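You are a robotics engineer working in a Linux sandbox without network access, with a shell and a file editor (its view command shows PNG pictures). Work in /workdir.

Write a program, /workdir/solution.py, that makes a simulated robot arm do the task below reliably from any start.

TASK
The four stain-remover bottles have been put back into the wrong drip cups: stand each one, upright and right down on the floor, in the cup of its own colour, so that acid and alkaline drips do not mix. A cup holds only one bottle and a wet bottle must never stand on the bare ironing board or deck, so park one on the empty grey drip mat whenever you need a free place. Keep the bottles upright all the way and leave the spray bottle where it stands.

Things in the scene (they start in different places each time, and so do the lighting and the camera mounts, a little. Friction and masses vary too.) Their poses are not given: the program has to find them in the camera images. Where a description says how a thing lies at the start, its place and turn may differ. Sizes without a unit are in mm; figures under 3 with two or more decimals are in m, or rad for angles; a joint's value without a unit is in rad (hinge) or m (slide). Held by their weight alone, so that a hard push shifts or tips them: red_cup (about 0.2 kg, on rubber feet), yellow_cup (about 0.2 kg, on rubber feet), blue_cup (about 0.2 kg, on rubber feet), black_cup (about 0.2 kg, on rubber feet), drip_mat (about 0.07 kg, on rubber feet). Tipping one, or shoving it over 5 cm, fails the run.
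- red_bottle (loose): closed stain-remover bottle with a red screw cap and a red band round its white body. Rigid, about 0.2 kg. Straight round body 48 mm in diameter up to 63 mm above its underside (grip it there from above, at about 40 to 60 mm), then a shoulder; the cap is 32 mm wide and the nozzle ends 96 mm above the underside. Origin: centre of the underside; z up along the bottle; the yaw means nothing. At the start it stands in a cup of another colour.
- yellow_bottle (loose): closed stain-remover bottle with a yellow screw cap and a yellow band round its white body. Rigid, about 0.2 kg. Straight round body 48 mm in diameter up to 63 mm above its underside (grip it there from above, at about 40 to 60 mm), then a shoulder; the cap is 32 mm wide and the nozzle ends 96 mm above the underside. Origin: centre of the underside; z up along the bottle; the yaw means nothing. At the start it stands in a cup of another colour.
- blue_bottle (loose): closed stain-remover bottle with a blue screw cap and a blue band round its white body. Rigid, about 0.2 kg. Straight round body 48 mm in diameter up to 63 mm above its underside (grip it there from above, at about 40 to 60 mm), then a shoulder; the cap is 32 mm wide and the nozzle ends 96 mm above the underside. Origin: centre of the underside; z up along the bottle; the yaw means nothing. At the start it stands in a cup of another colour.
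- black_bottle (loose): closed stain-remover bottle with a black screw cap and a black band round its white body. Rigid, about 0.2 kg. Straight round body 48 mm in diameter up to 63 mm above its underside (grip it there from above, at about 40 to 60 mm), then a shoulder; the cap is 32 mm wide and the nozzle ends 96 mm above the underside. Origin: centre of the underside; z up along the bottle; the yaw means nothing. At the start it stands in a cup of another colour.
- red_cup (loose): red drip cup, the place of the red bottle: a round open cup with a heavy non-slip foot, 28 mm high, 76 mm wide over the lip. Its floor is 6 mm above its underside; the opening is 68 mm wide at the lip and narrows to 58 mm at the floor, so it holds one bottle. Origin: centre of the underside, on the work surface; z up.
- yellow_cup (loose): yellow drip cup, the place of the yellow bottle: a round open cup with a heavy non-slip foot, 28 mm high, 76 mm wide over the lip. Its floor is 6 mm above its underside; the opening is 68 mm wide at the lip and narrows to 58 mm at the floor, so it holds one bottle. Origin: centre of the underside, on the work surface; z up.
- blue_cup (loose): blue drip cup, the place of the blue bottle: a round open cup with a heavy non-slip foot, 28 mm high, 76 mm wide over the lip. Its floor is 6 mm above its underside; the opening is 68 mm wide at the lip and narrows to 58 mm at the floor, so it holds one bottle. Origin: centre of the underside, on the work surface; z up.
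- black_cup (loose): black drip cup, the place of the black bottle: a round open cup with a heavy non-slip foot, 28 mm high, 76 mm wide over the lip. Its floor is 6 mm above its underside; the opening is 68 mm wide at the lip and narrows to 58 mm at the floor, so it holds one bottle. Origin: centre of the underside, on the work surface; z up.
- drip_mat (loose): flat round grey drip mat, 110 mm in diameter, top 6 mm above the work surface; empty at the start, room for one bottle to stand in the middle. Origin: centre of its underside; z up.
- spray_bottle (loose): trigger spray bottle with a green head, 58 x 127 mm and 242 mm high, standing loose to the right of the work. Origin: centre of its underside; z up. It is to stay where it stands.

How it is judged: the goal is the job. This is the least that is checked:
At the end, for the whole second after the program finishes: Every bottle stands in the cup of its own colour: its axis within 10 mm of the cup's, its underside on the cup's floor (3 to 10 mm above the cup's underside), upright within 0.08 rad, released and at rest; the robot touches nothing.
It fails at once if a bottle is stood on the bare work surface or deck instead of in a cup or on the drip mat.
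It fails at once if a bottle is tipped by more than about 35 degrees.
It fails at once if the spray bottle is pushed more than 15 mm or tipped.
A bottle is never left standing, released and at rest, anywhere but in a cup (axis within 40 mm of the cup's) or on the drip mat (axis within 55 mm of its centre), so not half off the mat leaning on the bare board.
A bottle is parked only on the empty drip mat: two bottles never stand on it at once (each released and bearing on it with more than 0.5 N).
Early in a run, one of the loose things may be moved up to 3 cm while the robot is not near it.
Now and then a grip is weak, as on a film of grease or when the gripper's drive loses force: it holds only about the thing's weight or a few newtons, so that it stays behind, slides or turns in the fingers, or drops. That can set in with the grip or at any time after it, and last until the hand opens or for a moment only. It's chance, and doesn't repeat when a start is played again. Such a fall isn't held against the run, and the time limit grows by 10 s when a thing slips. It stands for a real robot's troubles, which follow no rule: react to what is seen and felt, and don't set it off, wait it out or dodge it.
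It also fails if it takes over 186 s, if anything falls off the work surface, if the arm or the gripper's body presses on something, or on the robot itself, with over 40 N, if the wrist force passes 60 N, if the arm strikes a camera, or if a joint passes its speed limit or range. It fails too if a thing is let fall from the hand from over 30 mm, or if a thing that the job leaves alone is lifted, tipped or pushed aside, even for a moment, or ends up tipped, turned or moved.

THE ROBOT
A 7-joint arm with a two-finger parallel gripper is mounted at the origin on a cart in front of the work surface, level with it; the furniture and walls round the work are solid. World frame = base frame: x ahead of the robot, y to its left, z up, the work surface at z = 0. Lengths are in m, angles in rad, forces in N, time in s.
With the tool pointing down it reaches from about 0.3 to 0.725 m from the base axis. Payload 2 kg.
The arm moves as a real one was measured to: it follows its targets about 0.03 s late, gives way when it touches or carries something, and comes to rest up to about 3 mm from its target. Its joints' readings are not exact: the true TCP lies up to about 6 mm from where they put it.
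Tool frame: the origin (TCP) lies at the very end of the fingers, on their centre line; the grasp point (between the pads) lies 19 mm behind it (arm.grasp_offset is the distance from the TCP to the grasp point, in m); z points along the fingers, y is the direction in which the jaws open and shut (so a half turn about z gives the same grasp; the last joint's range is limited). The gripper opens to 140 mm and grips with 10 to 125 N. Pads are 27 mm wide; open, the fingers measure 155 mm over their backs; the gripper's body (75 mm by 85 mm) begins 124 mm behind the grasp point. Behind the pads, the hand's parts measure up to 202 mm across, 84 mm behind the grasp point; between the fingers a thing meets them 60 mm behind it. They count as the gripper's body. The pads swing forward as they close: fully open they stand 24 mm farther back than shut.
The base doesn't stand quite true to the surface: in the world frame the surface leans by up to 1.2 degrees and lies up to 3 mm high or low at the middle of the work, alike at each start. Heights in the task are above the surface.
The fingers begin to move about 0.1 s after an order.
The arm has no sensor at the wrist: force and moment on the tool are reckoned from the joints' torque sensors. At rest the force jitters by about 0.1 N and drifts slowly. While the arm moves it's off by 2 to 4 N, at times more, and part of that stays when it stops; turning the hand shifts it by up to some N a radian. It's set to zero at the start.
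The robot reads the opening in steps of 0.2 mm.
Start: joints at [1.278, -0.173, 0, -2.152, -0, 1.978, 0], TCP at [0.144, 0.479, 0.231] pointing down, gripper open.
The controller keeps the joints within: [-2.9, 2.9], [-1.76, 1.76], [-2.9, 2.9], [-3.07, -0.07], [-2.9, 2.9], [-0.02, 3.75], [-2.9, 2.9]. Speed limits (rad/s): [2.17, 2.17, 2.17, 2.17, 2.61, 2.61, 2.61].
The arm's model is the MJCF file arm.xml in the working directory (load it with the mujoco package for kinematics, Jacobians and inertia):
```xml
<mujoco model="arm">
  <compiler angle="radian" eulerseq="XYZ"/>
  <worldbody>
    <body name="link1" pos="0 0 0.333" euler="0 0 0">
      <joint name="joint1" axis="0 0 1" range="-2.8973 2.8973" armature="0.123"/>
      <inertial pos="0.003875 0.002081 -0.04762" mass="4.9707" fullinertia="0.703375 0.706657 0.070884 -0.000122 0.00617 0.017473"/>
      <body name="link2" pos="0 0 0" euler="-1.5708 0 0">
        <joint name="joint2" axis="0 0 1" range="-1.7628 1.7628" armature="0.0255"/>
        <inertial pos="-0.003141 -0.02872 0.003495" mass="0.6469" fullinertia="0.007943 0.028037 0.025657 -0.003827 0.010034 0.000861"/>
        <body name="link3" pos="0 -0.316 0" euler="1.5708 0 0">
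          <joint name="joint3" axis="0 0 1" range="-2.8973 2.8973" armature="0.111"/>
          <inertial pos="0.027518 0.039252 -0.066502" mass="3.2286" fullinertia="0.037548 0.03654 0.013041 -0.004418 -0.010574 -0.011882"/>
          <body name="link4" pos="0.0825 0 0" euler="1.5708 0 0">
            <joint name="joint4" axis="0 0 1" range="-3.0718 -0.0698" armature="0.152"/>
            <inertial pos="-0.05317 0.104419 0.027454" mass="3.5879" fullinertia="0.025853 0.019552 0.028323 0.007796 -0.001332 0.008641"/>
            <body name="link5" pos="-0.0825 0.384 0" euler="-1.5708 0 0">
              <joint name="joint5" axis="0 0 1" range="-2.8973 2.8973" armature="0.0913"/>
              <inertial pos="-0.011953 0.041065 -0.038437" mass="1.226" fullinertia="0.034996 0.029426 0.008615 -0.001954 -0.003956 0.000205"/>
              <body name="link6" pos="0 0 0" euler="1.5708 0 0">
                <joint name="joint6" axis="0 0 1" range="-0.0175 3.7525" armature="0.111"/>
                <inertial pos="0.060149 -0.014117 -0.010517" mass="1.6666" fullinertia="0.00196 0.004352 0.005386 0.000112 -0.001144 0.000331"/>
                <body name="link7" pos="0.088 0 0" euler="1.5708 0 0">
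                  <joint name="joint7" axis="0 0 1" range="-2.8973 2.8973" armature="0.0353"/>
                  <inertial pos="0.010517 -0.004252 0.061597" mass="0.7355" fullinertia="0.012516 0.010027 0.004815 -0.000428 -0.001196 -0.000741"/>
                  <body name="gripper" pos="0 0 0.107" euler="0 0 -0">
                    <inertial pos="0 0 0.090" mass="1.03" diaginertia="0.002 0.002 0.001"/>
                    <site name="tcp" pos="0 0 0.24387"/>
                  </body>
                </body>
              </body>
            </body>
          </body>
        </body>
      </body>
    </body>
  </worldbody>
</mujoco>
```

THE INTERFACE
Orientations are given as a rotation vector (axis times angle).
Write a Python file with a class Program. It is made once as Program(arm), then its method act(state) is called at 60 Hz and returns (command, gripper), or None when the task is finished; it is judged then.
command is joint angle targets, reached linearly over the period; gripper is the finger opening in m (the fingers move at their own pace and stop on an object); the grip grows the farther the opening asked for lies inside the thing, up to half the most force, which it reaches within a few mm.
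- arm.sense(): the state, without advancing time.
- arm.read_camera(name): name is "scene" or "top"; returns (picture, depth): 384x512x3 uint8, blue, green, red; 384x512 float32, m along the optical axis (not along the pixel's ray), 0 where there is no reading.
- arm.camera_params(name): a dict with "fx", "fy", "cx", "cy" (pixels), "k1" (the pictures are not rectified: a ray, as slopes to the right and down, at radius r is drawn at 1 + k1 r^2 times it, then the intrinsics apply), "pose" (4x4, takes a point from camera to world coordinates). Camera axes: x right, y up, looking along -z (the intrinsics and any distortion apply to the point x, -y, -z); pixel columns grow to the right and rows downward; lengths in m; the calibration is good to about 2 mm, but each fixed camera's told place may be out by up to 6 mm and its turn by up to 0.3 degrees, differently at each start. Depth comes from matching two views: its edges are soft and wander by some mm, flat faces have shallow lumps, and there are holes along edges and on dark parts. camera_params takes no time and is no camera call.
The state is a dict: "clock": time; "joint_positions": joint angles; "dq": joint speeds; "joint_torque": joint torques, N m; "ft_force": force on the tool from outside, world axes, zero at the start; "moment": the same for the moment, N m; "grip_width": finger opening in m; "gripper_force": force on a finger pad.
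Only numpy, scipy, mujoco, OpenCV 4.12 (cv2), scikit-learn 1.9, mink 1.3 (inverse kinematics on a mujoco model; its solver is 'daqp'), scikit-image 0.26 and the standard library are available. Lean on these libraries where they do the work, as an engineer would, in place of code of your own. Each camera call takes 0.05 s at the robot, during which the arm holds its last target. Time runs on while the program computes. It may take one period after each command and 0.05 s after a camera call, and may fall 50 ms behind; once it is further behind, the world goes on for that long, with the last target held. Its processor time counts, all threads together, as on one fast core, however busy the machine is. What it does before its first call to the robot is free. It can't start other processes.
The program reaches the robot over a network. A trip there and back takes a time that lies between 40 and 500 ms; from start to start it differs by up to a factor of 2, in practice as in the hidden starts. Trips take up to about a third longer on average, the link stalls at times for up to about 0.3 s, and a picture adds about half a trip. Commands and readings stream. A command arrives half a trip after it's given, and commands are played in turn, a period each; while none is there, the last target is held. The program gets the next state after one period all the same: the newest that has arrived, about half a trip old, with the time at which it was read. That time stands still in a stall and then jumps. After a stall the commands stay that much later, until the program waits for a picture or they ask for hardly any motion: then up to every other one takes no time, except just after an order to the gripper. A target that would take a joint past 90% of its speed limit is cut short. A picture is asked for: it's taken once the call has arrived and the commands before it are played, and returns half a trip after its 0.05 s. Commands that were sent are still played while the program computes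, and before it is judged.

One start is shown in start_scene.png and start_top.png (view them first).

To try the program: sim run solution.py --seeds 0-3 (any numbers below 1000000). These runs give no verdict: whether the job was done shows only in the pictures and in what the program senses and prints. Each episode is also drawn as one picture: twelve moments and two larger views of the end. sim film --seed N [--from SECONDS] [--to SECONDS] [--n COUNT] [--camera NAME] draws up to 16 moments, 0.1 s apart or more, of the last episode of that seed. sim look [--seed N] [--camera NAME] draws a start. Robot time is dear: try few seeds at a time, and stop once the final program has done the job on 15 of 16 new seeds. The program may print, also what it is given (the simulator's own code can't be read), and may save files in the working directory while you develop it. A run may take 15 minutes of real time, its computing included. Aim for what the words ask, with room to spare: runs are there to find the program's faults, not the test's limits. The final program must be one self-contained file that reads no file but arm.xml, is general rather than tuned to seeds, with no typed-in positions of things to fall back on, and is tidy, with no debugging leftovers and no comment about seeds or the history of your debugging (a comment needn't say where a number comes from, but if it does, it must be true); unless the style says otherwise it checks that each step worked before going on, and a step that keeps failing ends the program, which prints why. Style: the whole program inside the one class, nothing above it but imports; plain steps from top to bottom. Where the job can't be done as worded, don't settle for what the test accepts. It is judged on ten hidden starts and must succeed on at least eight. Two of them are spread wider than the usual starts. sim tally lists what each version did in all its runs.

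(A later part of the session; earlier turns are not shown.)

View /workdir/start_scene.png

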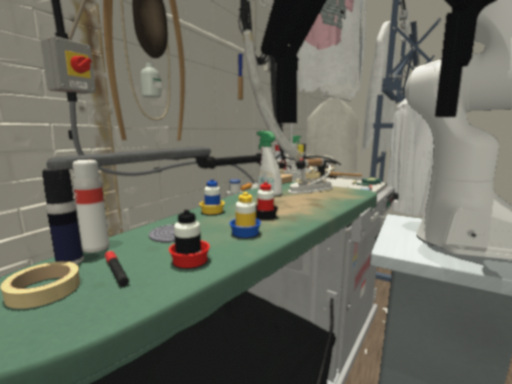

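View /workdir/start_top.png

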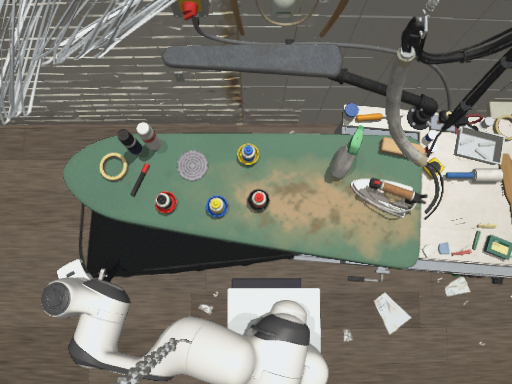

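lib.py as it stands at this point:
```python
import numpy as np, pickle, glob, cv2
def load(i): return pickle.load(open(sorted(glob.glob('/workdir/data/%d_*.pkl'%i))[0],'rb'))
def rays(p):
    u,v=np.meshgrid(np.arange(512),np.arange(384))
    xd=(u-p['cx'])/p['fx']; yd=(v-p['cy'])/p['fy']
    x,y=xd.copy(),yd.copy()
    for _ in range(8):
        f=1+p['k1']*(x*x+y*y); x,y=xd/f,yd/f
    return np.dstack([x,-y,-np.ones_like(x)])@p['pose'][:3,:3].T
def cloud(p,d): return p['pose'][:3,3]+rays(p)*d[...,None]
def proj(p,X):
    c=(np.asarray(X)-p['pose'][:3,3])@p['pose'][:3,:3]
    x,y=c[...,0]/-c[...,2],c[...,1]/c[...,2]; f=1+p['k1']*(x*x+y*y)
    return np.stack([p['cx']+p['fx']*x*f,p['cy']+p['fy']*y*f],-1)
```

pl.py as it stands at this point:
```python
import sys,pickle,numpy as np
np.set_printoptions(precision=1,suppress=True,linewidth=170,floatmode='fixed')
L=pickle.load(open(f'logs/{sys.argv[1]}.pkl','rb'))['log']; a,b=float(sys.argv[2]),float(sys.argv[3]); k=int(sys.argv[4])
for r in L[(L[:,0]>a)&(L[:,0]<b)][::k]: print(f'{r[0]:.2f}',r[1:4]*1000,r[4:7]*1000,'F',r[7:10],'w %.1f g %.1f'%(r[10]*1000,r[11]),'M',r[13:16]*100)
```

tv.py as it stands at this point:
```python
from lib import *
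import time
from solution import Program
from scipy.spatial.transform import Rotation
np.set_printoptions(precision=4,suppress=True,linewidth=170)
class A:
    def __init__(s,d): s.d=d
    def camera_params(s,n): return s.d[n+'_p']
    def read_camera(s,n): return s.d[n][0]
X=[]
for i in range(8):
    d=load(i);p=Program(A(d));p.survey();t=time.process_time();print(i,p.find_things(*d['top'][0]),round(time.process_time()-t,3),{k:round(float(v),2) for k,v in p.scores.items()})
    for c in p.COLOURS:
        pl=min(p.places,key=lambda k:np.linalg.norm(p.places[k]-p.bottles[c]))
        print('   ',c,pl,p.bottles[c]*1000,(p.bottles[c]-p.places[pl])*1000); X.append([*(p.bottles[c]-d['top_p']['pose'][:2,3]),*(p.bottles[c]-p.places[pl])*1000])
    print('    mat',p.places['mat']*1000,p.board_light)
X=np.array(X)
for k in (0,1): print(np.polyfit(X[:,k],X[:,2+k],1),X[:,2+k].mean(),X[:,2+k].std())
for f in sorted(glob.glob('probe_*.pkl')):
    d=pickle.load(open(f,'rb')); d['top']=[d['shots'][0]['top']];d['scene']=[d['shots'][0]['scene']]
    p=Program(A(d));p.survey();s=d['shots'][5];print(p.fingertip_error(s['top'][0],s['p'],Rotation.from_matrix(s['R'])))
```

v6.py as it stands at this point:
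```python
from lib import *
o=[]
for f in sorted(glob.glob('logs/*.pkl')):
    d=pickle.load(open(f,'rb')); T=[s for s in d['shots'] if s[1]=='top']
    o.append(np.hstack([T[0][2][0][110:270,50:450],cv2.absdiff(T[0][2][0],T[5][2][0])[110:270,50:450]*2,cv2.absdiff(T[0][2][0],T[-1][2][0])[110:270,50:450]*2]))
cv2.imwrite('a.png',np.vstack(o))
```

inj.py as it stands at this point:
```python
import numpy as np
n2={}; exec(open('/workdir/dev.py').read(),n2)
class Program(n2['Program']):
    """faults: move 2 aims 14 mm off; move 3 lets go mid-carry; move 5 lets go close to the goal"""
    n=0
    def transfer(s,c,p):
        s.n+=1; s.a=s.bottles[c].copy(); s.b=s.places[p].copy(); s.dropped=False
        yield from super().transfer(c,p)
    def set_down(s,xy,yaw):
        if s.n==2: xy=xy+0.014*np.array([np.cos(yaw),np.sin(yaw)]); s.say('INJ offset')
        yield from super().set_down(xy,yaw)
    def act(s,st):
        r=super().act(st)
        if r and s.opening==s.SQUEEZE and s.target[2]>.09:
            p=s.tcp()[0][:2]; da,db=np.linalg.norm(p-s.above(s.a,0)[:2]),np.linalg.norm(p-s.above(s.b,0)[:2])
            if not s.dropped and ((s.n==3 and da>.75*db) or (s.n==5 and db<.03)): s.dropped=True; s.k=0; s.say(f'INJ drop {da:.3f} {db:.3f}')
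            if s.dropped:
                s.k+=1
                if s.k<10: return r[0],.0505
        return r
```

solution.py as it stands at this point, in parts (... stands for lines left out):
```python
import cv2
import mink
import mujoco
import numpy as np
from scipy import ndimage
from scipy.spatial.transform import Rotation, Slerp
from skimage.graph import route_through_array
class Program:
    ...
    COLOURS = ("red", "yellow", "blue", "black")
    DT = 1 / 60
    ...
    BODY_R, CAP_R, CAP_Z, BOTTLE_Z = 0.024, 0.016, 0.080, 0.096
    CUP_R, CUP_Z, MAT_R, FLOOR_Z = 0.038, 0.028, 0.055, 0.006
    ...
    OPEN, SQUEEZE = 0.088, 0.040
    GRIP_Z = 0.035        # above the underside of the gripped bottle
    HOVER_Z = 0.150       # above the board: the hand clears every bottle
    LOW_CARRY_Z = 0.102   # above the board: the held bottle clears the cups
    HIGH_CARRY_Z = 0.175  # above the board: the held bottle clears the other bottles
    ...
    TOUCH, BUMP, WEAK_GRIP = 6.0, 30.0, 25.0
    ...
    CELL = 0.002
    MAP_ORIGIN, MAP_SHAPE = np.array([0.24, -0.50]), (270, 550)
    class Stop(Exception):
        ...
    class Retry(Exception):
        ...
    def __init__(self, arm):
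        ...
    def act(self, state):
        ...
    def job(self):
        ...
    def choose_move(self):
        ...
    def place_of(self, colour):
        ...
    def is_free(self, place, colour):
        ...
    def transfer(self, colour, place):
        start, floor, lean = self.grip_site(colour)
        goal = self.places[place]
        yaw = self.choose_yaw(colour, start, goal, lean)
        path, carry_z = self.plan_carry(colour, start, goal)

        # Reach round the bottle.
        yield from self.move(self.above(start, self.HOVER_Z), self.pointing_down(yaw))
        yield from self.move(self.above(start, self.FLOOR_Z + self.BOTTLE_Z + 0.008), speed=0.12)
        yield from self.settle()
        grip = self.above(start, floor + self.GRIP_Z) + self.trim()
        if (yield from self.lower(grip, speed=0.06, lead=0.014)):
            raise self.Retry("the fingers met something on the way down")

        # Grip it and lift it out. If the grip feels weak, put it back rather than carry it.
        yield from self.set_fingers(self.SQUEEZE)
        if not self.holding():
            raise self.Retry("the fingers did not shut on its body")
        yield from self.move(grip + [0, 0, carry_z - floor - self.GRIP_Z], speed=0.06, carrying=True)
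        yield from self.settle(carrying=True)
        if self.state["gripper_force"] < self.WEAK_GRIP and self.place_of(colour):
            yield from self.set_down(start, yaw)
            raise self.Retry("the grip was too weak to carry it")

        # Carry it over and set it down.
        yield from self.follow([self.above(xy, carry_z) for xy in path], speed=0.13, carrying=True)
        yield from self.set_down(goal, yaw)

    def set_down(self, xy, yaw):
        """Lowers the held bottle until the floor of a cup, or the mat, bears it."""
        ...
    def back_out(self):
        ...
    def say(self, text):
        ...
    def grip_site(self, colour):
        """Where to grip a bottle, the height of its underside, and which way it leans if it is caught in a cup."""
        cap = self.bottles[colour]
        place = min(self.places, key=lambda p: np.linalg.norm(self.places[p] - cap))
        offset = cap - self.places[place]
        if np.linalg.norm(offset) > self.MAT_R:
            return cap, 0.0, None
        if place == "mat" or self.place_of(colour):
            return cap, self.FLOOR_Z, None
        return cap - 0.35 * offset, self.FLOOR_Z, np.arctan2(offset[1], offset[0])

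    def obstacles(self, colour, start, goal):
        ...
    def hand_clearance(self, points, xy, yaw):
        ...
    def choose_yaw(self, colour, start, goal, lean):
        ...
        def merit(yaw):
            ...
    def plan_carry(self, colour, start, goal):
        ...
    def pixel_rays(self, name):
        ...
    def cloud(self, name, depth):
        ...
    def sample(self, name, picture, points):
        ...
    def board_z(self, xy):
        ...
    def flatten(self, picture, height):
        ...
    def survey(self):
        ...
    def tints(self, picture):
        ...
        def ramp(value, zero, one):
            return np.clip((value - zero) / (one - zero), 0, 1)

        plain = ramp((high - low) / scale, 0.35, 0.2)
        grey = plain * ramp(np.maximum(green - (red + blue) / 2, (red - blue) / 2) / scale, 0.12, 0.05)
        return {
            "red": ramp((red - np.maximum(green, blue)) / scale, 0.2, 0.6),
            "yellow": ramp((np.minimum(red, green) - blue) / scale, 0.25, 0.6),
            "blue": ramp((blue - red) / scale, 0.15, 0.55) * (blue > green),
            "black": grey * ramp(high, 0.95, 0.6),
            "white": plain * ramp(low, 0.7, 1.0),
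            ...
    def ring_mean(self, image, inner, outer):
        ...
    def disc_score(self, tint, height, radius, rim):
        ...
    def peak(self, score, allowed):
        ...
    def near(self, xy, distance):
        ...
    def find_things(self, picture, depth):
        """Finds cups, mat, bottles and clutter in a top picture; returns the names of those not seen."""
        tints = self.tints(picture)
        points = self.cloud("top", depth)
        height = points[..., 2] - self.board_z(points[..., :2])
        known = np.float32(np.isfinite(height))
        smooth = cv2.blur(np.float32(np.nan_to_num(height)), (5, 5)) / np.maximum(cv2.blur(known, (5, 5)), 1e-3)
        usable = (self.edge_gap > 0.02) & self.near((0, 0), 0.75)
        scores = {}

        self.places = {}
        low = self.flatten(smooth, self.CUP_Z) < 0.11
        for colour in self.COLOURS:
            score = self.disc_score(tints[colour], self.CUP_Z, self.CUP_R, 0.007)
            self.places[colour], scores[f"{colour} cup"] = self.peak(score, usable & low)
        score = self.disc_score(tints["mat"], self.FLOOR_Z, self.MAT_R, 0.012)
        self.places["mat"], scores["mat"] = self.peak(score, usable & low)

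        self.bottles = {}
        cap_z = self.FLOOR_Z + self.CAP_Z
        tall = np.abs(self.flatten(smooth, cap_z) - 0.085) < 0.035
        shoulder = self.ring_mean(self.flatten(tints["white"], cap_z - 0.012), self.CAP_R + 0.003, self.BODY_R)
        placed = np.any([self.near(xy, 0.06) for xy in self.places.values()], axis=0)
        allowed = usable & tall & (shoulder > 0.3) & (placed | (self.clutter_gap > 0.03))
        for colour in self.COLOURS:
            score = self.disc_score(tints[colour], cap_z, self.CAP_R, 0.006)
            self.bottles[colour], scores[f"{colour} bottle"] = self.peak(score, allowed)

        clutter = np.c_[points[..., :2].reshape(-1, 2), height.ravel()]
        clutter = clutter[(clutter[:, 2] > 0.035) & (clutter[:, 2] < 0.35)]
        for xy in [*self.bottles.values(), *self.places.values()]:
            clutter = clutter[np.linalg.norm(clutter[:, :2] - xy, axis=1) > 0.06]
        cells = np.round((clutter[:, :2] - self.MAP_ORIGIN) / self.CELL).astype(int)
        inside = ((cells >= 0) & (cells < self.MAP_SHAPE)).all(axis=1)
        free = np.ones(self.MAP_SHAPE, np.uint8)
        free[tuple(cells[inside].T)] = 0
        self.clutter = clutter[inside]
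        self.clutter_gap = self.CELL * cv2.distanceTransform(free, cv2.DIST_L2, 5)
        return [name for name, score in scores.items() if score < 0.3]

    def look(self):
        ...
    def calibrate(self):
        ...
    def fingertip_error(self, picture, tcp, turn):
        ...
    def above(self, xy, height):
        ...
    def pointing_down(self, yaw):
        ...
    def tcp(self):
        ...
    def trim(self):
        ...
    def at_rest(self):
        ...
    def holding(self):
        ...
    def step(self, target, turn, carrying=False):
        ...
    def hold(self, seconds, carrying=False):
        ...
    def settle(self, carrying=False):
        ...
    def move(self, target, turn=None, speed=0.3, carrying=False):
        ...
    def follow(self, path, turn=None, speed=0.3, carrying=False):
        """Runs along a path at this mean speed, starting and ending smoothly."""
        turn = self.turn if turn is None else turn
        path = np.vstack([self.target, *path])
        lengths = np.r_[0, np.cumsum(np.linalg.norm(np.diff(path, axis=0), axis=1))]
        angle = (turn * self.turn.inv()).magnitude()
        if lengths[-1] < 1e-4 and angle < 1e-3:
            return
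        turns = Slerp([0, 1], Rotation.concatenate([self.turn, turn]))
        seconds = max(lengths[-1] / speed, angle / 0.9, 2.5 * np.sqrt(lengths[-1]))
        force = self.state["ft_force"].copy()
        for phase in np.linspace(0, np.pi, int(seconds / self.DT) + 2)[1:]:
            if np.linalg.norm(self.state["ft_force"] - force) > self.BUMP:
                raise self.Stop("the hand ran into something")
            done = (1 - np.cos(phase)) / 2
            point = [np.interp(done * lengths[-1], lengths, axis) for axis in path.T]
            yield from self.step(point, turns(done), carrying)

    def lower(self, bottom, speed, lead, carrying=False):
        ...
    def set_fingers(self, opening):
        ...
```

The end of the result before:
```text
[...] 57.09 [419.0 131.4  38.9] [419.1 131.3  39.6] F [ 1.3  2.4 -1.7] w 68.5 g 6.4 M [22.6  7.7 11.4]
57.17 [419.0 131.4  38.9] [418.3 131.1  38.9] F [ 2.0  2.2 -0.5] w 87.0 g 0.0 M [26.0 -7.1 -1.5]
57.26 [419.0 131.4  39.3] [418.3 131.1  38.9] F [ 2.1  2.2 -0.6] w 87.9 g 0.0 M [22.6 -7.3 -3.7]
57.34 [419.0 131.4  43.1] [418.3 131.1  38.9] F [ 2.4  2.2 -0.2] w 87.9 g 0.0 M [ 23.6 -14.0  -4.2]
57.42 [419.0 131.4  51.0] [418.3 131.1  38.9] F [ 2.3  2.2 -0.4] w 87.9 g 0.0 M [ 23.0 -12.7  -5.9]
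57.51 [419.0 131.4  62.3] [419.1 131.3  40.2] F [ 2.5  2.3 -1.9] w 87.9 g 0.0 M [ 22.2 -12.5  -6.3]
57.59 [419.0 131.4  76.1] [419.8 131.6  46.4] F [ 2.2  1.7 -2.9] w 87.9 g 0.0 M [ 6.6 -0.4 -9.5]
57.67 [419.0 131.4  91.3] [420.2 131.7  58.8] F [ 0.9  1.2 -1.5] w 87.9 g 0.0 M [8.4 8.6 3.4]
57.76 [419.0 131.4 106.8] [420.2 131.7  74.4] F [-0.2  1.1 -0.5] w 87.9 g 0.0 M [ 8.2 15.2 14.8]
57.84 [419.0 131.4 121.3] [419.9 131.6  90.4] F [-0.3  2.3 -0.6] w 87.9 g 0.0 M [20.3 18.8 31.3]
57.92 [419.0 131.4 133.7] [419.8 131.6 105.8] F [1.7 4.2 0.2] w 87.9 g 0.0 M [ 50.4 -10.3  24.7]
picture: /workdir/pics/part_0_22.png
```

```bash
cd /workdir; python3 - <<'E'
s=open('solution.py').read()
def rep(a,b):
    global s
    assert s.count(a)==1,a
    s=s.replace(a,b)
rep('''        for phase in np.linspace(0, np.pi, int(seconds / self.DT) + 2)[1:]:
''','''        times = np.arange(self.DT / 2, seconds + self.DT, self.DT)
        pace = np.sin(np.pi / 2 * np.minimum(np.minimum(times, times[::-1]) / min(seconds / 2, 0.7), 1))
        for done in np.minimum(np.cumsum(pace) / pace.sum(), 1):
''')
rep('''            done = (1 - np.cos(phase)) / 2
''','')
rep("angle / 0.9, 2.5 * np.sqrt(lengths[-1]))","angle / 0.9, 2.5 * np.sqrt(lengths[-1]), 0.1)")
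rep("speed=0.13, carrying","speed=0.09, carrying")
rep("self.CUP_Z) < 0.11","self.CUP_Z) < 0.13")
rep("tall = np.abs(self.flatten(smooth, cap_z) - 0.085) < 0.035","tall = np.abs(self.flatten(smooth, cap_z) - 0.097) < 0.033")
rep("# Carry it over and set it down.","# Carry it low and slowly, so that it stays on its feet should it slip, and set it down.")
open('solution.py','w').write(s)
E
cat > tv2.py <<'E'
exec(open('tv.py').read().split('X=[]')[0].replace('from solution import Program',"exec(open('solution.py').read().replace('        return [name for name, score','        self.scores=scores; self.hh=self.flatten(smooth,cap_z); self.kn=self.flatten(cv2.blur(known,(5,5)),cap_z); self.sh=shoulder\\n        return [name for name, score'))"))
H=[];S={}
for f in sorted(glob.glob('logs/*.pkl')):
    d=pickle.load(open(f,'rb')); T=[s for s in d['shots'] if s[1]=='top']
    d['top']=[T[0][2]]; d['scene']=[d['shots'][0][2]]; p=Program(A(d)); p.survey()
    for k,s in enumerate(T):
        if k in (0,2,3,4): continue
        m=p.find_things(*s[2])
        if m: print(f,round(s[0],1),m); continue
        for c,xy in p.bottles.items():
            ij=tuple(np.round((xy-p.MAP_ORIGIN)/p.CELL).astype(int)); H.append([p.hh[ij],p.kn[ij],p.sh[ij]])
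            if p.place_of(c) is None: print(f,round(s[0],1),c,'astray',H[-1],p.scores[c+' bottle'])
        for n,v in p.scores.items(): S.setdefault(n,[]).append(v)
print(np.percentile(H,[0,1,50,100],axis=0)); print({k:round(float(min(v)),2) for k,v in S.items()})
E
python3 tv2.py
cat > inj.py <<'E'
import numpy as np
n2={}; exec(open('/workdir/dev.py').read(),n2)
class Program(n2['Program']):
    """faults: move 2 aims 21 mm off; move 3 grips 19 mm high; move 4 reads a weak grip; move 6 lets go near the goal"""
    n=0
    def transfer(s,c,p):
        s.n+=1; s.a=s.bottles[c].copy(); s.b=s.places[p].copy(); s.dropped=False
        yield from super().transfer(c,p)
    def grip_site(s,c):
        a,f,l=super().grip_site(c)
        if s.n==3: s.say('INJ high'); f+=.019
        return a,f,l
    def set_down(s,xy,yaw):
        if s.n==2: xy=xy+0.021*np.array([np.cos(yaw),np.sin(yaw)]); s.say('INJ offset')
        yield from super().set_down(xy,yaw)
    def act(s,st):
        if s.n==4 and st['gripper_force']>20: st=dict(st,gripper_force=20.)
        r=super().act(st)
        if r and s.opening==s.SQUEEZE and s.target[2]>.09:
            p=s.tcp()[0][:2]; db=np.linalg.norm(p-s.above(s.b,0)[:2])
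            if not s.dropped and s.n==6 and db<.035: s.dropped=True; s.k=0; s.say(f'INJ drop {db:.3f}')
            if s.dropped:
                s.k+=1
                if s.k<14: return r[0],.0505
        return r
E
sim run inj.py --seeds 22-23
```

```text
logs/253322.pkl 54.5 blue astray [np.float32(0.0944956), np.float32(1.0), np.float32(0.83355975)] 0.7312402
logs/256709.pkl 51.5 ['red bottle']
logs/256709.pkl 59.9 ['red bottle']
logs/256709.pkl 68.3 ['red bottle']
logs/256709.pkl 79.0 ['red bottle']
logs/260678.pkl 52.0 blue astray [np.float32(0.0884192), np.float32(1.0), np.float32(0.8719653)] 0.7169413
[[0.0732 0.5888 0.6025]
 [0.0841 0.8677 0.6053]
 [0.0934 1.     0.7496]
 [0.1051 1.     0.9534]]
{'red cup': 0.61, 'yellow cup': 0.57, 'blue cup': 0.59, 'black cup': 0.54, 'mat': 0.78, 'red bottle': 0.57, 'yellow bottle': 0.58, 'blue bottle': 0.54, 'black bottle': 0.55}
seed 22: ran (144.98 s, 1.54 s of it while the program computed)
  peaks (forces smoothed over 0.04 s; joint_speed as a share of its limit): {'wrist_N': 10.82, 'joint_speed': 0.48}
  printed:
       9.8 s  blue bottle: black -> mat
       9.8 s     yaw 10 carry 0.102
      20.9 s     down at [-0.5 -0.3  0.5]
      24.2 s     placed off [-0.3  0.9]
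      24.7 s  black bottle: red -> black
      24.7 s     yaw 20 carry 0.102
      33.2 s  INJ offset
      36.2 s  the bottle touched down early; feeling for the floor
      40.7 s     down at [-10.1  -2.5   0.4]
      44.0 s     MOVED {'black_c': [6.2, 2.7]}
      44.0 s     placed off [3.5 2.7]
      44.5 s  red bottle: yellow -> red
      44.5 s  INJ high
      44.5 s     yaw 10 carry 0.102
      58.9 s  the bottle touched down early; feeling for the floor
      64.2 s     down at [-0.4  0.3 18.7]
      67.1 s     MOVED {'red_c': [-2.6, 0.0]}
      67.1 s     placed off [ 0.4 -0.2]
      67.6 s  yellow bottle: blue -> yellow
      67.6 s     yaw -40 carry 0.102
      73.3 s     WEAK True g 20.0 w 0.0447 z 0.043
      77.9 s     down at [ 0.2 -0.1  0.2]
      81.9 s     placed off [ -98.4 -127.1]
      82.4 s  yellow bottle: the grip was too weak to carry it
      82.4 s  yellow bottle: blue -> yellow
      82.4 s     yaw -50 carry 0.102
      88.2 s     WEAK False g 62.7 w 0.0449 z 0.043
      94.6 s     down at [-0.2  0.1  0.4]
      98.5 s     placed off [-0.4  1.7]
      99.0 s  blue bottle: mat -> blue
      99.0 s     yaw 0 carry 0.102
     110.9 s  INJ drop 0.033
     111.2 s     WEAK True g 0.0 w 0.0485 z 0.102
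     115.1 s     placed off [  7.2 -43.5]
     115.5 s  blue bottle: it slipped out of the fingers
     115.5 s  blue bottle: astray -> blue
     115.5 s     yaw 10 carry 0.102
     124.3 s     placed off [  7.9 -43.4]
     124.8 s  blue bottle: the fingers met something on the way down
     124.8 s  blue bottle: astray -> blue
     124.8 s     yaw 10 carry 0.102
     133.6 s     placed off [  8.2 -43.2]
     134.1 s  blue bottle: the fingers met something on the way down
     134.1 s  blue bottle: astray -> blue
     134.1 s     yaw 10 carry 0.102
     142.9 s     placed off [  8.1 -43.1]
     143.6 s  blue bottle: the fingers met something on the way down
     143.6 s  Stopped: the blue bottle's move keeps failing: the fingers met something on the way down
    log 256709
seed 23: ran (139.81 s, 1.46 s of it while the program computed)
  peaks (forces smoothed over 0.04 s; joint_speed as a share of its limit): {'wrist_N': 10.83, 'joint_speed': 0.51}
  printed:
       9.4 s  black bottle: red -> mat
       9.4 s     yaw -20 carry 0.102
      20.3 s     down at [-0.5 -0.4  0.5]
      23.4 s     placed off [-0.6  0.1]
      23.9 s  red bottle: yellow -> red
      23.9 s     yaw 80 carry 0.102
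      31.8 s  INJ offset
      34.7 s  the bottle touched down early; feeling for the floor
      39.2 s     down at [-2.7 -8.7 -0.2]
      42.1 s     MOVED {'red_c': [1.1, 7.8]}
      42.1 s     placed off [0.3 3.7]
      42.8 s  yellow bottle: blue -> yellow
      42.8 s  INJ high
      42.8 s     yaw -60 carry 0.102
      55.6 s  the bottle touched down early; feeling for the floor
      60.7 s     down at [-0.1 -0.  19.6]
      64.4 s     MOVED {'yellow_c': [-1.4, 4.3]}
      64.4 s     placed off [ 2.7 -3.7]
      64.9 s  blue bottle: black -> blue
      64.9 s     yaw -60 carry 0.102
      70.6 s     WEAK True g 20.0 w 0.0449 z 0.039
      75.2 s     down at [0.3 0.  0.2]
      79.1 s     placed off [119.5 186.1]
      79.5 s  blue bottle: the grip was too weak to carry it
      79.5 s  blue bottle: black -> blue
      79.5 s     yaw -60 carry 0.102
      85.3 s     WEAK False g 63.1 w 0.0449 z 0.039
      92.3 s     down at [ 0.4 -0.2 -0.2]
      96.3 s     placed off [0.6 0.9]
      96.7 s  black bottle: mat -> black
      96.7 s     yaw 80 carry 0.102
     108.3 s  INJ drop 0.034
     108.6 s     WEAK True g 0.0 w 0.0488 z 0.098
     112.0 s     placed off [29.7 28.3]
     112.4 s  black bottle: it slipped out of the fingers
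     112.4 s  black bottle: astray -> black
     112.4 s     yaw -50 carry 0.102
     120.5 s     placed off [29.5 27.3]
     121.0 s  black bottle: the fingers met something on the way down
     121.0 s  black bottle: astray -> black
     121.0 s     yaw -50 carry 0.102
     129.4 s     placed off [29.6 27. ]
     129.9 s  black bottle: the fingers met something on the way down
     129.9 s  black bottle: astray -> black
     129.9 s     yaw -50 carry 0.102
     138.0 s     placed off [29.7 27.2]
     138.4 s  black bottle: the fingers met something on the way down
     138.4 s  Stopped: the black bottle's move keeps failing: the fingers met something on the way down
    log 237571
seed 22 drawn, picture: /workdir/pics/film_25_22.png
seed 23 drawn, picture: /workdir/pics/film_25_23.png
2 run
```

```bash
cd /workdir; cat > v7.py <<'E'
from lib import *
o=[]
for k in (256709,237571):
    d=pickle.load(open(f'logs/{k}.pkl','rb')); T=[s for s in d['shots'] if s[1]=='top']
    o.append(cv2.resize(T[-1][2][0][130:250,130:340],None,fx=4,fy=4,interpolation=cv2.INTER_CUBIC))
cv2.imwrite('a.png',np.hstack(o))
E
python3 v7.py; python3 pl.py 256709 118.5 121 8 | cut -c1-90;  python3 pl.py 237571 114.5 117.5 8 | cut -c1-90
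```

View /workdir/a.png

View /workdir/pics/film_25_22.png

```text
118.51 [ 516.4 -224.8  125.4] [ 514.7 -224.4  147.2] F [-1.7  1.0  2.1] w 87.9 g 0.0 M [23
118.64 [ 516.4 -224.8  113.9] [ 514.3 -224.3  130.8] F [-0.9  0.0  1.9] w 87.9 g 0.0 M [27
118.78 [ 516.4 -224.8  112.3] [ 515.0 -224.6  113.2] F [-0.5 -0.4 -0.6] w 87.9 g 0.0 M [14
118.90 [ 516.4 -224.8  112.3] [ 515.7 -224.8  109.5] F [-0.7 -0.8  0.2] w 87.9 g 0.0 M [2.
119.03 [ 516.4 -224.8  112.3] [ 516.5 -225.2  111.9] F [-0.6 -0.7  1.4] w 87.9 g 0.0 M [8.
119.17 [ 516.3 -224.7  109.9] [ 516.3 -225.1  111.8] F [-0.6 -0.6  0.9] w 87.9 g 0.0 M [11
119.31 [ 516.3 -224.6  102.8] [ 515.9 -225.0  111.4] F [-0.6 -0.5  1.4] w 87.9 g 0.0 M [11
119.44 [ 516.2 -224.4   94.8] [ 514.4 -224.3  106.5] F [-1.9 -0.5  1.6] w 87.9 g 0.0 M [ 9
119.58 [ 516.2 -224.4   86.8] [ 514.6 -224.4   96.5] F [-0.4 -1.9  0.7] w 87.9 g 0.0 M [ -
119.70 [ 516.2 -224.4   78.8] [ 514.7 -224.4   88.9] F [-1.0 -0.8  1.9] w 87.9 g 0.0 M [24
119.84 [ 516.2 -224.4   70.8] [ 514.6 -224.3   81.4] F [-1.3  0.5  0.5] w 87.9 g 0.0 M [12
119.97 [ 516.2 -224.4   62.8] [ 514.6 -224.3   73.4] F [-0.3  0.8  0.3] w 87.9 g 0.0 M [16
120.11 [ 516.2 -224.4   54.8] [ 514.7 -224.4   64.8] F [-0.5  1.1 -0.3] w 87.9 g 0.0 M [ 9
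120.24 [ 516.2 -224.4   46.8] [ 514.7 -224.3   57.1] F [-0.5  0.8 -0.5] w 87.9 g 0.0 M [-2
120.38 [ 516.2 -224.4   43.3] [ 514.6 -224.3   49.0] F [-1.2  1.4  0.7] w 87.9 g 0.0 M [27
120.51 [ 516.2 -224.4   45.0] [ 516.1 -223.6   45.1] F [-0.5  2.0  4.0] w 87.9 g 1.4 M [45
120.64 [ 516.2 -224.4   45.0] [ 516.1 -223.7   45.2] F [-1.4  1.8  2.9] w 87.9 g 1.4 M [41
120.78 [ 516.2 -224.4   45.8] [ 516.2 -223.7   45.4] F [-1.1  1.3  2.0] w 87.9 g 1.0 M [26
120.91 [ 516.2 -224.4   55.5] [ 516.2 -223.7   45.4] F [-0.9  1.2  1.8] w 87.9 g 1.0 M [24
114.51 [594.7 117.3 152.2] [566.6 137.2 155.5] F [-4.5 -6.2 -2.1] w 87.9 g 0.0 M [-4.9 10.
114.64 [611.3 104.0 149.3] [592.1 116.9 150.7] F [-4.6 -6.1 -0.6] w 87.9 g 0.0 M [ 9.8 -3.
114.78 [618.8  98.1 148.0] [610.3 102.8 147.9] F [-5.2 -6.0 -0.7] w 87.9 g 0.0 M [  9.2 -1
114.91 [619.1  97.8 144.3] [619.4  96.2 146.5] F [-5.9 -6.5 -0.7] w 87.9 g 0.0 M [  9.4 -1
115.04 [619.1  97.8 130.9] [619.7  97.1 146.0] F [-5.8 -4.9  0.5] w 87.9 g 0.0 M [20.2 -3.
115.17 [619.1  97.8 115.8] [617.3  97.8 137.4] F [-7.1 -5.4  2.4] w 87.9 g 0.0 M [ 31.0 -1
115.31 [619.1  97.8 108.1] [617.9  97.8 116.3] F [-5.9 -4.6  0.1] w 87.9 g 0.0 M [ 34.1 -2
115.44 [619.1  97.8 108.0] [618.7  97.9 105.2] F [-5.4 -3.6 -0.6] w 87.9 g 0.0 M [ 30.3 -1
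115.58 [619.1  97.8 108.0] [619.5  98.0 106.9] F [-5.8 -4.1  1.4] w 87.9 g 0.0 M [ 29.9 -1
115.70 [619.1  97.8 107.7] [619.8  98.1 107.8] F [-6.0 -3.7  0.6] w 87.9 g 0.0 M [ 27.9 -1
115.84 [618.9  97.8 103.4] [619.5  98.0 107.6] F [-6.0 -4.1  0.8] w 87.9 g 0.0 M [ 28.2 -1
115.97 [618.5  97.6  95.5] [618.1  97.8 105.6] F [-4.7 -3.9  1.5] w 87.9 g 0.0 M [ 26.1 -1
116.11 [618.3  97.6  87.5] [617.5  97.7  97.4] F [-3.8 -3.7  0.8] w 87.9 g 0.0 M [ 24.7 -1
116.24 [618.3  97.6  79.5] [617.4  97.7  87.8] F [-4.2 -3.0  0.2] w 87.9 g 0.0 M [24.1 -7.
116.38 [618.3  97.6  71.5] [617.5  97.6  80.8] F [-5.1 -2.7  1.2] w 87.9 g 0.0 M [ 26.9 -1
116.51 [618.3  97.6  63.5] [617.3  97.6  72.9] F [-3.8 -2.9  0.1] w 87.9 g 0.0 M [17.4  0.
116.64 [618.3  97.6  55.5] [617.4  97.6  64.4] F [-5.5 -3.7  0.1] w 87.9 g 0.0 M [21.7 -7.
116.78 [618.3  97.6  47.5] [617.4  97.6  56.7] F [-5.9 -3.2 -0.2] w 87.9 g 0.0 M [15.3 -0.
116.91 [618.3  97.6  39.5] [617.4  97.6  48.7] F [-7.6 -3.0  0.9] w 87.9 g 0.0 M [ 26.5 -2
117.04 [618.3  97.6  45.5] [617.7  97.0  45.2] F [-7.9 -3.3  9.9] w 87.9 g 4.0 M [-30.7  4
117.17 [618.3  97.6  45.5] [618.5  96.9  46.3] F [-7.3 -2.7  2.3] w 87.9 g 0.6 M [ 1.9  2.
117.31 [618.3  97.6  47.0] [618.2  96.8  46.1] F [-6.8 -2.4  2.3] w 87.9 g 0.8 M [10.7  1.
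117.44 [618.3  97.6  58.2] [618.2  96.8  46.2] F [-6.8 -2.4  1.6] w 87.9 g 0.8 M [13.2  2.
```

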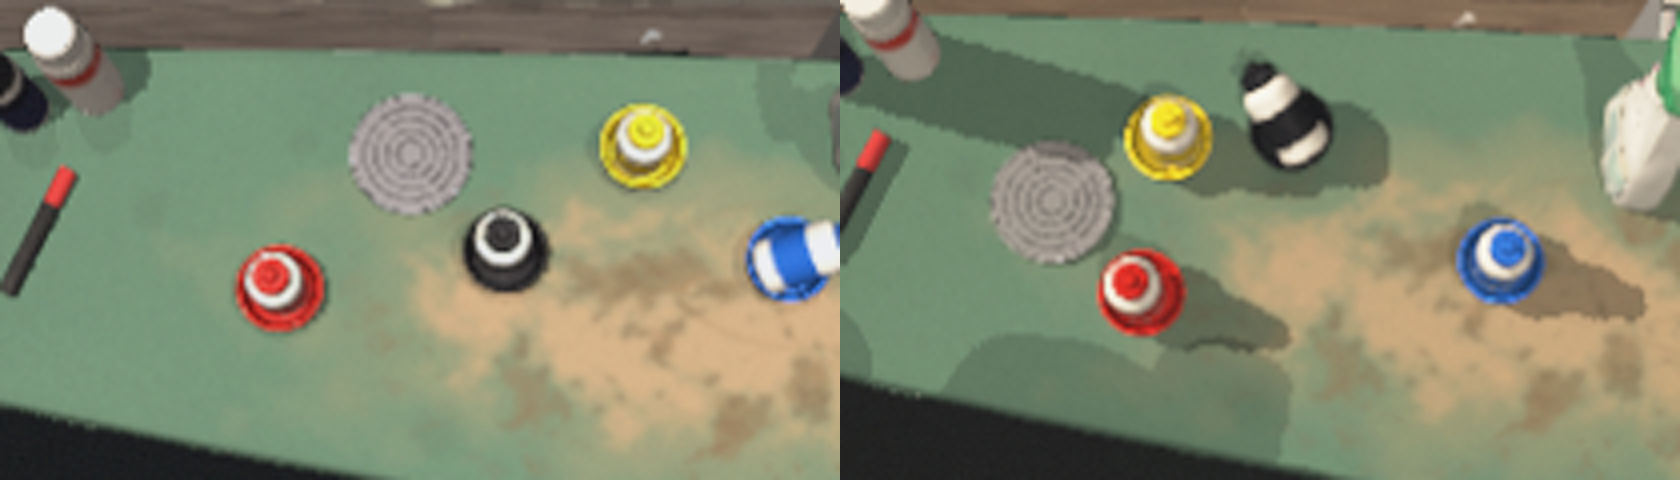

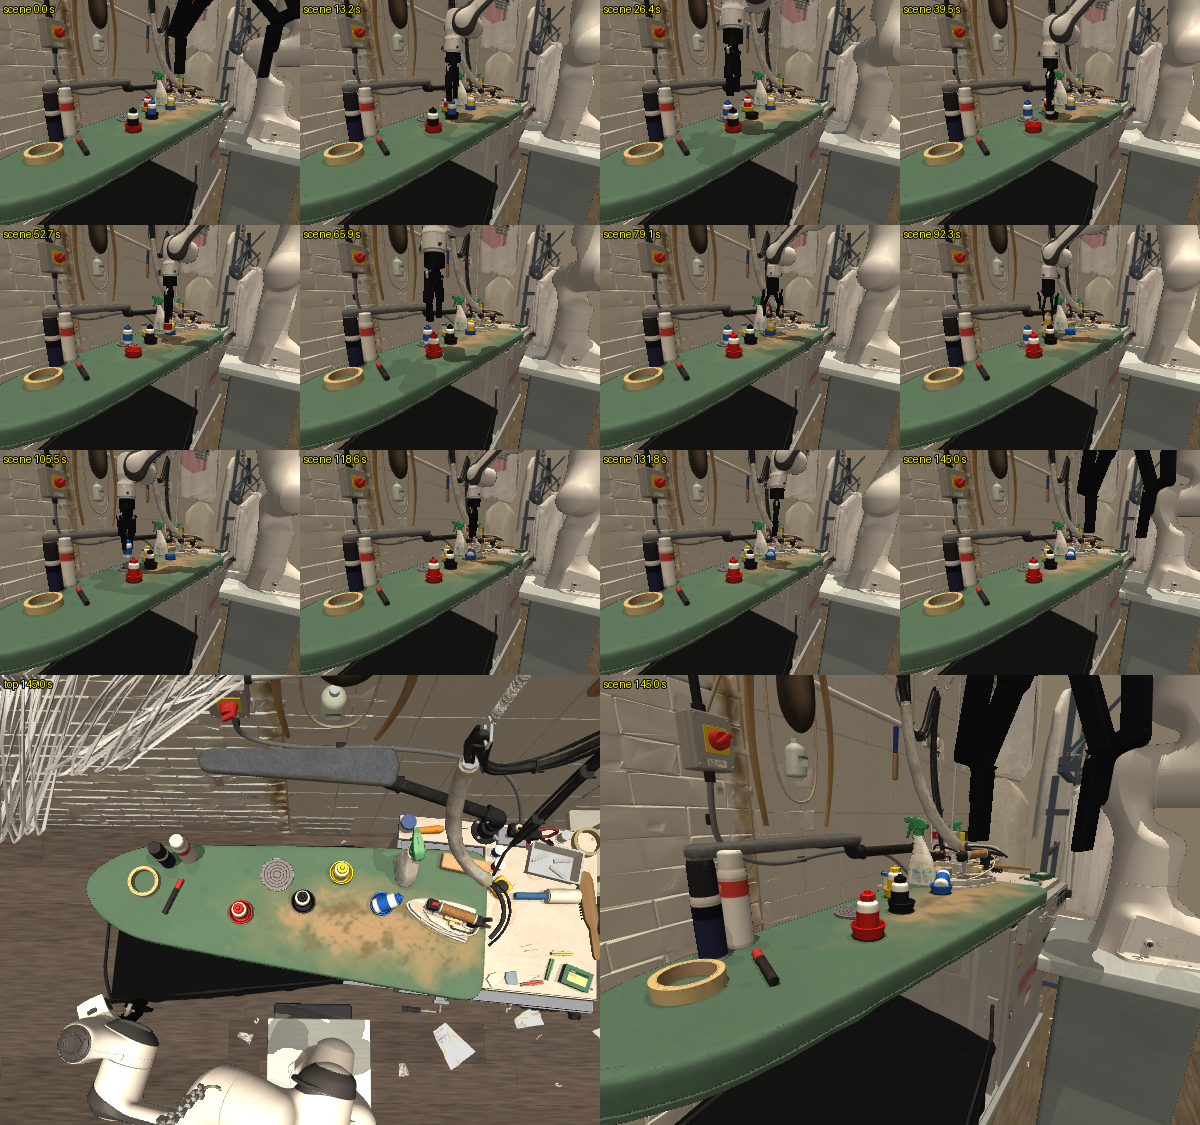

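```bash
cd /workdir; python3 - <<'E'
s=open('solution.py').read()
def rep(a,b):
    global s
    assert s.count(a)==1,a
    s=s.replace(a,b)
rep('''        return cap - 0.35 * offset''','''        if np.linalg.norm(offset) > 0.033:
            raise self.Stop(f"the {colour} bottle has fallen over in the {place} cup")
        return cap - 0.35 * offset''')
rep("ramp(low, 0.7, 1.0)","ramp(low, 0.5, 0.8)")
open('solution.py','w').write(s)
E
cat > tv3.py <<'E'
exec(open('tv2.py').read().split('H=[]')[0])
rng=np.random.default_rng(0); bad=n=0; E=[];S={}
for f in sorted(glob.glob('logs/*.pkl')):
    d=pickle.load(open(f,'rb')); T=[s for s in d['shots'] if s[1]=='top']
    for k in (1,6,7):
      d['top']=[T[0][2]]; d['scene']=[d['shots'][0][2]]; p=Program(A(d)); p.survey(); p.find_things(*T[1][2]); p.find_things(*T[k][2]); ref={**p.places,**{c+'b':v for c,v in p.bottles.items()}}
      for t in range(4):
        g=rng.uniform(.6,1.2)*rng.uniform(.88,1.12,3); m=np.ones((384,512),np.float32)
        for _ in range(2): cv2.circle(m,(int(rng.uniform(150,320)),int(rng.uniform(150,220))),int(rng.uniform(12,32)),float(rng.uniform(.45,.6)),-1)
        F=lambda im:np.clip(im*g*m[...,None]+rng.normal(0,2,im.shape),0,255).astype(np.uint8)
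        d['top']=[(F(T[0][2][0]),T[0][2][1])]; p=Program(A(d)); p.survey(); p.find_things(F(T[1][2][0]),T[1][2][1]); miss=p.find_things(F(T[k][2][0]),T[k][2][1])
        cur={**p.places,**{c+'b':v for c,v in p.bottles.items()}}; e={c:np.linalg.norm(cur[c]-ref[c])*1000 for c in ref}; n+=1; E.append(max(e.values()))
        for a,v in p.scores.items(): S.setdefault(a,[]).append(v)
        if miss or E[-1]>2.5: bad+=1; print(f,k,g.round(2),miss,{c:round(v,1) for c,v in e.items() if v>2.5})
print(bad,n,np.percentile(E,[50,90]),{k:round(float(min(v)),2) for k,v in S.items()})
E
python3 tv3.py; python3 tv2.py
```

```text
logs/228148.pkl 1 [0.87 0.88 0.87] ['yellow bottle'] {'yellowb': np.float64(155.2)}
logs/231341.pkl 6 [0.93 0.88 1.08] ['black bottle'] {}
logs/233925.pkl 1 [0.9  0.89 0.91] ['red bottle'] {'redb': np.float64(310.7)}
logs/233925.pkl 1 [0.78 0.86 0.72] ['yellow bottle', 'black bottle'] {'yellowb': np.float64(251.7), 'blackb': np.float64(270.8)}
logs/233925.pkl 6 [1.08 1.14 1.08] ['black bottle'] {'blackb': np.float64(155.3)}
logs/235289.pkl 7 [1.01 1.05 0.87] ['yellow bottle'] {'yellowb': np.float64(147.4)}
logs/237571.pkl 7 [0.76 0.65 0.71] ['black bottle'] {'blackb': np.float64(112.5)}
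logs/243318.pkl 7 [1.   1.1  1.18] [] {'blackb': np.float64(2.7)}
logs/251069.pkl 1 [1.04 0.88 1.02] ['black bottle'] {'blackb': np.float64(194.4)}
logs/251069.pkl 6 [0.77 0.67 0.69] ['black bottle'] {'blackb': np.float64(194.2)}
logs/253322.pkl 1 [0.63 0.68 0.65] ['red bottle'] {'redb': np.float64(114.7)}
logs/253322.pkl 6 [0.98 0.87 0.9 ] ['red bottle'] {'redb': np.float64(117.8), 'blackb': np.float64(4.3)}
logs/253322.pkl 7 [0.93 0.95 0.91] ['yellow bottle'] {'yellowb': np.float64(13.0)}
logs/254094.pkl 6 [0.69 0.74 0.73] ['blue bottle'] {'blueb': np.float64(18.3)}
logs/254094.pkl 6 [1.3  1.19 1.1 ] ['black bottle'] {'blackb': np.float64(18.0)}
logs/254094.pkl 7 [1.19 1.17 1.09] ['red bottle'] {'redb': np.float64(416.9)}
logs/254256.pkl 1 [0.86 0.81 0.82] ['yellow bottle'] {'yellowb': np.float64(221.9)}
logs/254256.pkl 6 [0.78 0.79 0.83] ['black bottle'] {'blackb': np.float64(269.1)}
logs/255991.pkl 1 [0.87 0.96 0.9 ] ['yellow bottle'] {'yellowb': np.float64(180.7), 'blackb': np.float64(2.7)}
logs/255991.pkl 1 [1.1  1.11 1.02] ['black bottle'] {'blackb': np.float64(152.8)}
logs/256709.pkl 1 [1.04 1.23 1.24] ['red bottle'] {'redb': np.float64(160.0)}
logs/256709.pkl 6 [1.2  1.01 1.19] [] {'blackb': np.float64(2.6)}
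22 168 [nan nan] {'red cup': 0.61, 'yellow cup': 0.56, 'blue cup': 0.58, 'black cup': 0.34, 'mat': 0.55, 'red bottle': 0.0, 'yellow bottle': 0.0, 'blue bottle': 0.03, 'black bottle': 0.08}
logs/237571.pkl 112.0 black astray [np.float32(0.07213343), np.float32(1.0), np.float32(0.6896858)] 0.4130447
logs/237571.pkl 120.5 black astray [np.float32(0.07020687), np.float32(0.98375), np.float32(0.7073061)] 0.39473817
logs/237571.pkl 129.4 black astray [np.float32(0.06896641), np.float32(0.9992578), np.float32(0.69644785)] 0.40454084
logs/237571.pkl 138.0 black astray [np.float32(0.07272908), np.float32(0.96125), np.float32(0.6921041)] 0.40967396
logs/253322.pkl 54.5 blue astray [np.float32(0.0944956), np.float32(1.0), np.float32(0.94865894)] 0.7312402
logs/256709.pkl 115.1 blue astray [np.float32(0.064330846), np.float32(0.78375006), np.float32(0.9403802)] 0.53858364
logs/256709.pkl 124.3 blue astray [np.float32(0.07475449), np.float32(1.0), np.float32(0.97554487)] 0.5251039
logs/256709.pkl 133.6 blue astray [np.float32(0.06540448), np.float32(0.97125), np.float32(0.97431546)] 0.53067756
logs/256709.pkl 142.9 blue astray [np.float32(0.06991591), np.float32(1.0), np.float32(0.9691782)] 0.5065534
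logs/260678.pkl 52.0 blue astray [np.float32(0.0884192), np.float32(1.0), np.float32(0.9605567)] 0.7169413
[[0.0643 0.5888 0.6385]
 [0.0714 0.8636 0.6483]
 [0.0933 1.     0.8218]
 [0.1052 1.     0.9824]]
{'red cup': 0.61, 'yellow cup': 0.57, 'blue cup': 0.52, 'black cup': 0.5, 'mat': 0.78, 'red bottle': 0.57, 'yellow bottle': 0.58, 'blue bottle': 0.51, 'black bottle': 0.39}
numpy/_core/fromnumeric.py:3860: RuntimeWarning: Mean of empty slice.
  return _methods._mean(a, axis=axis, dtype=dtype,
numpy/_core/_methods.py:136: RuntimeWarning: invalid value encountered in divide
  ret = um.true_divide(
```

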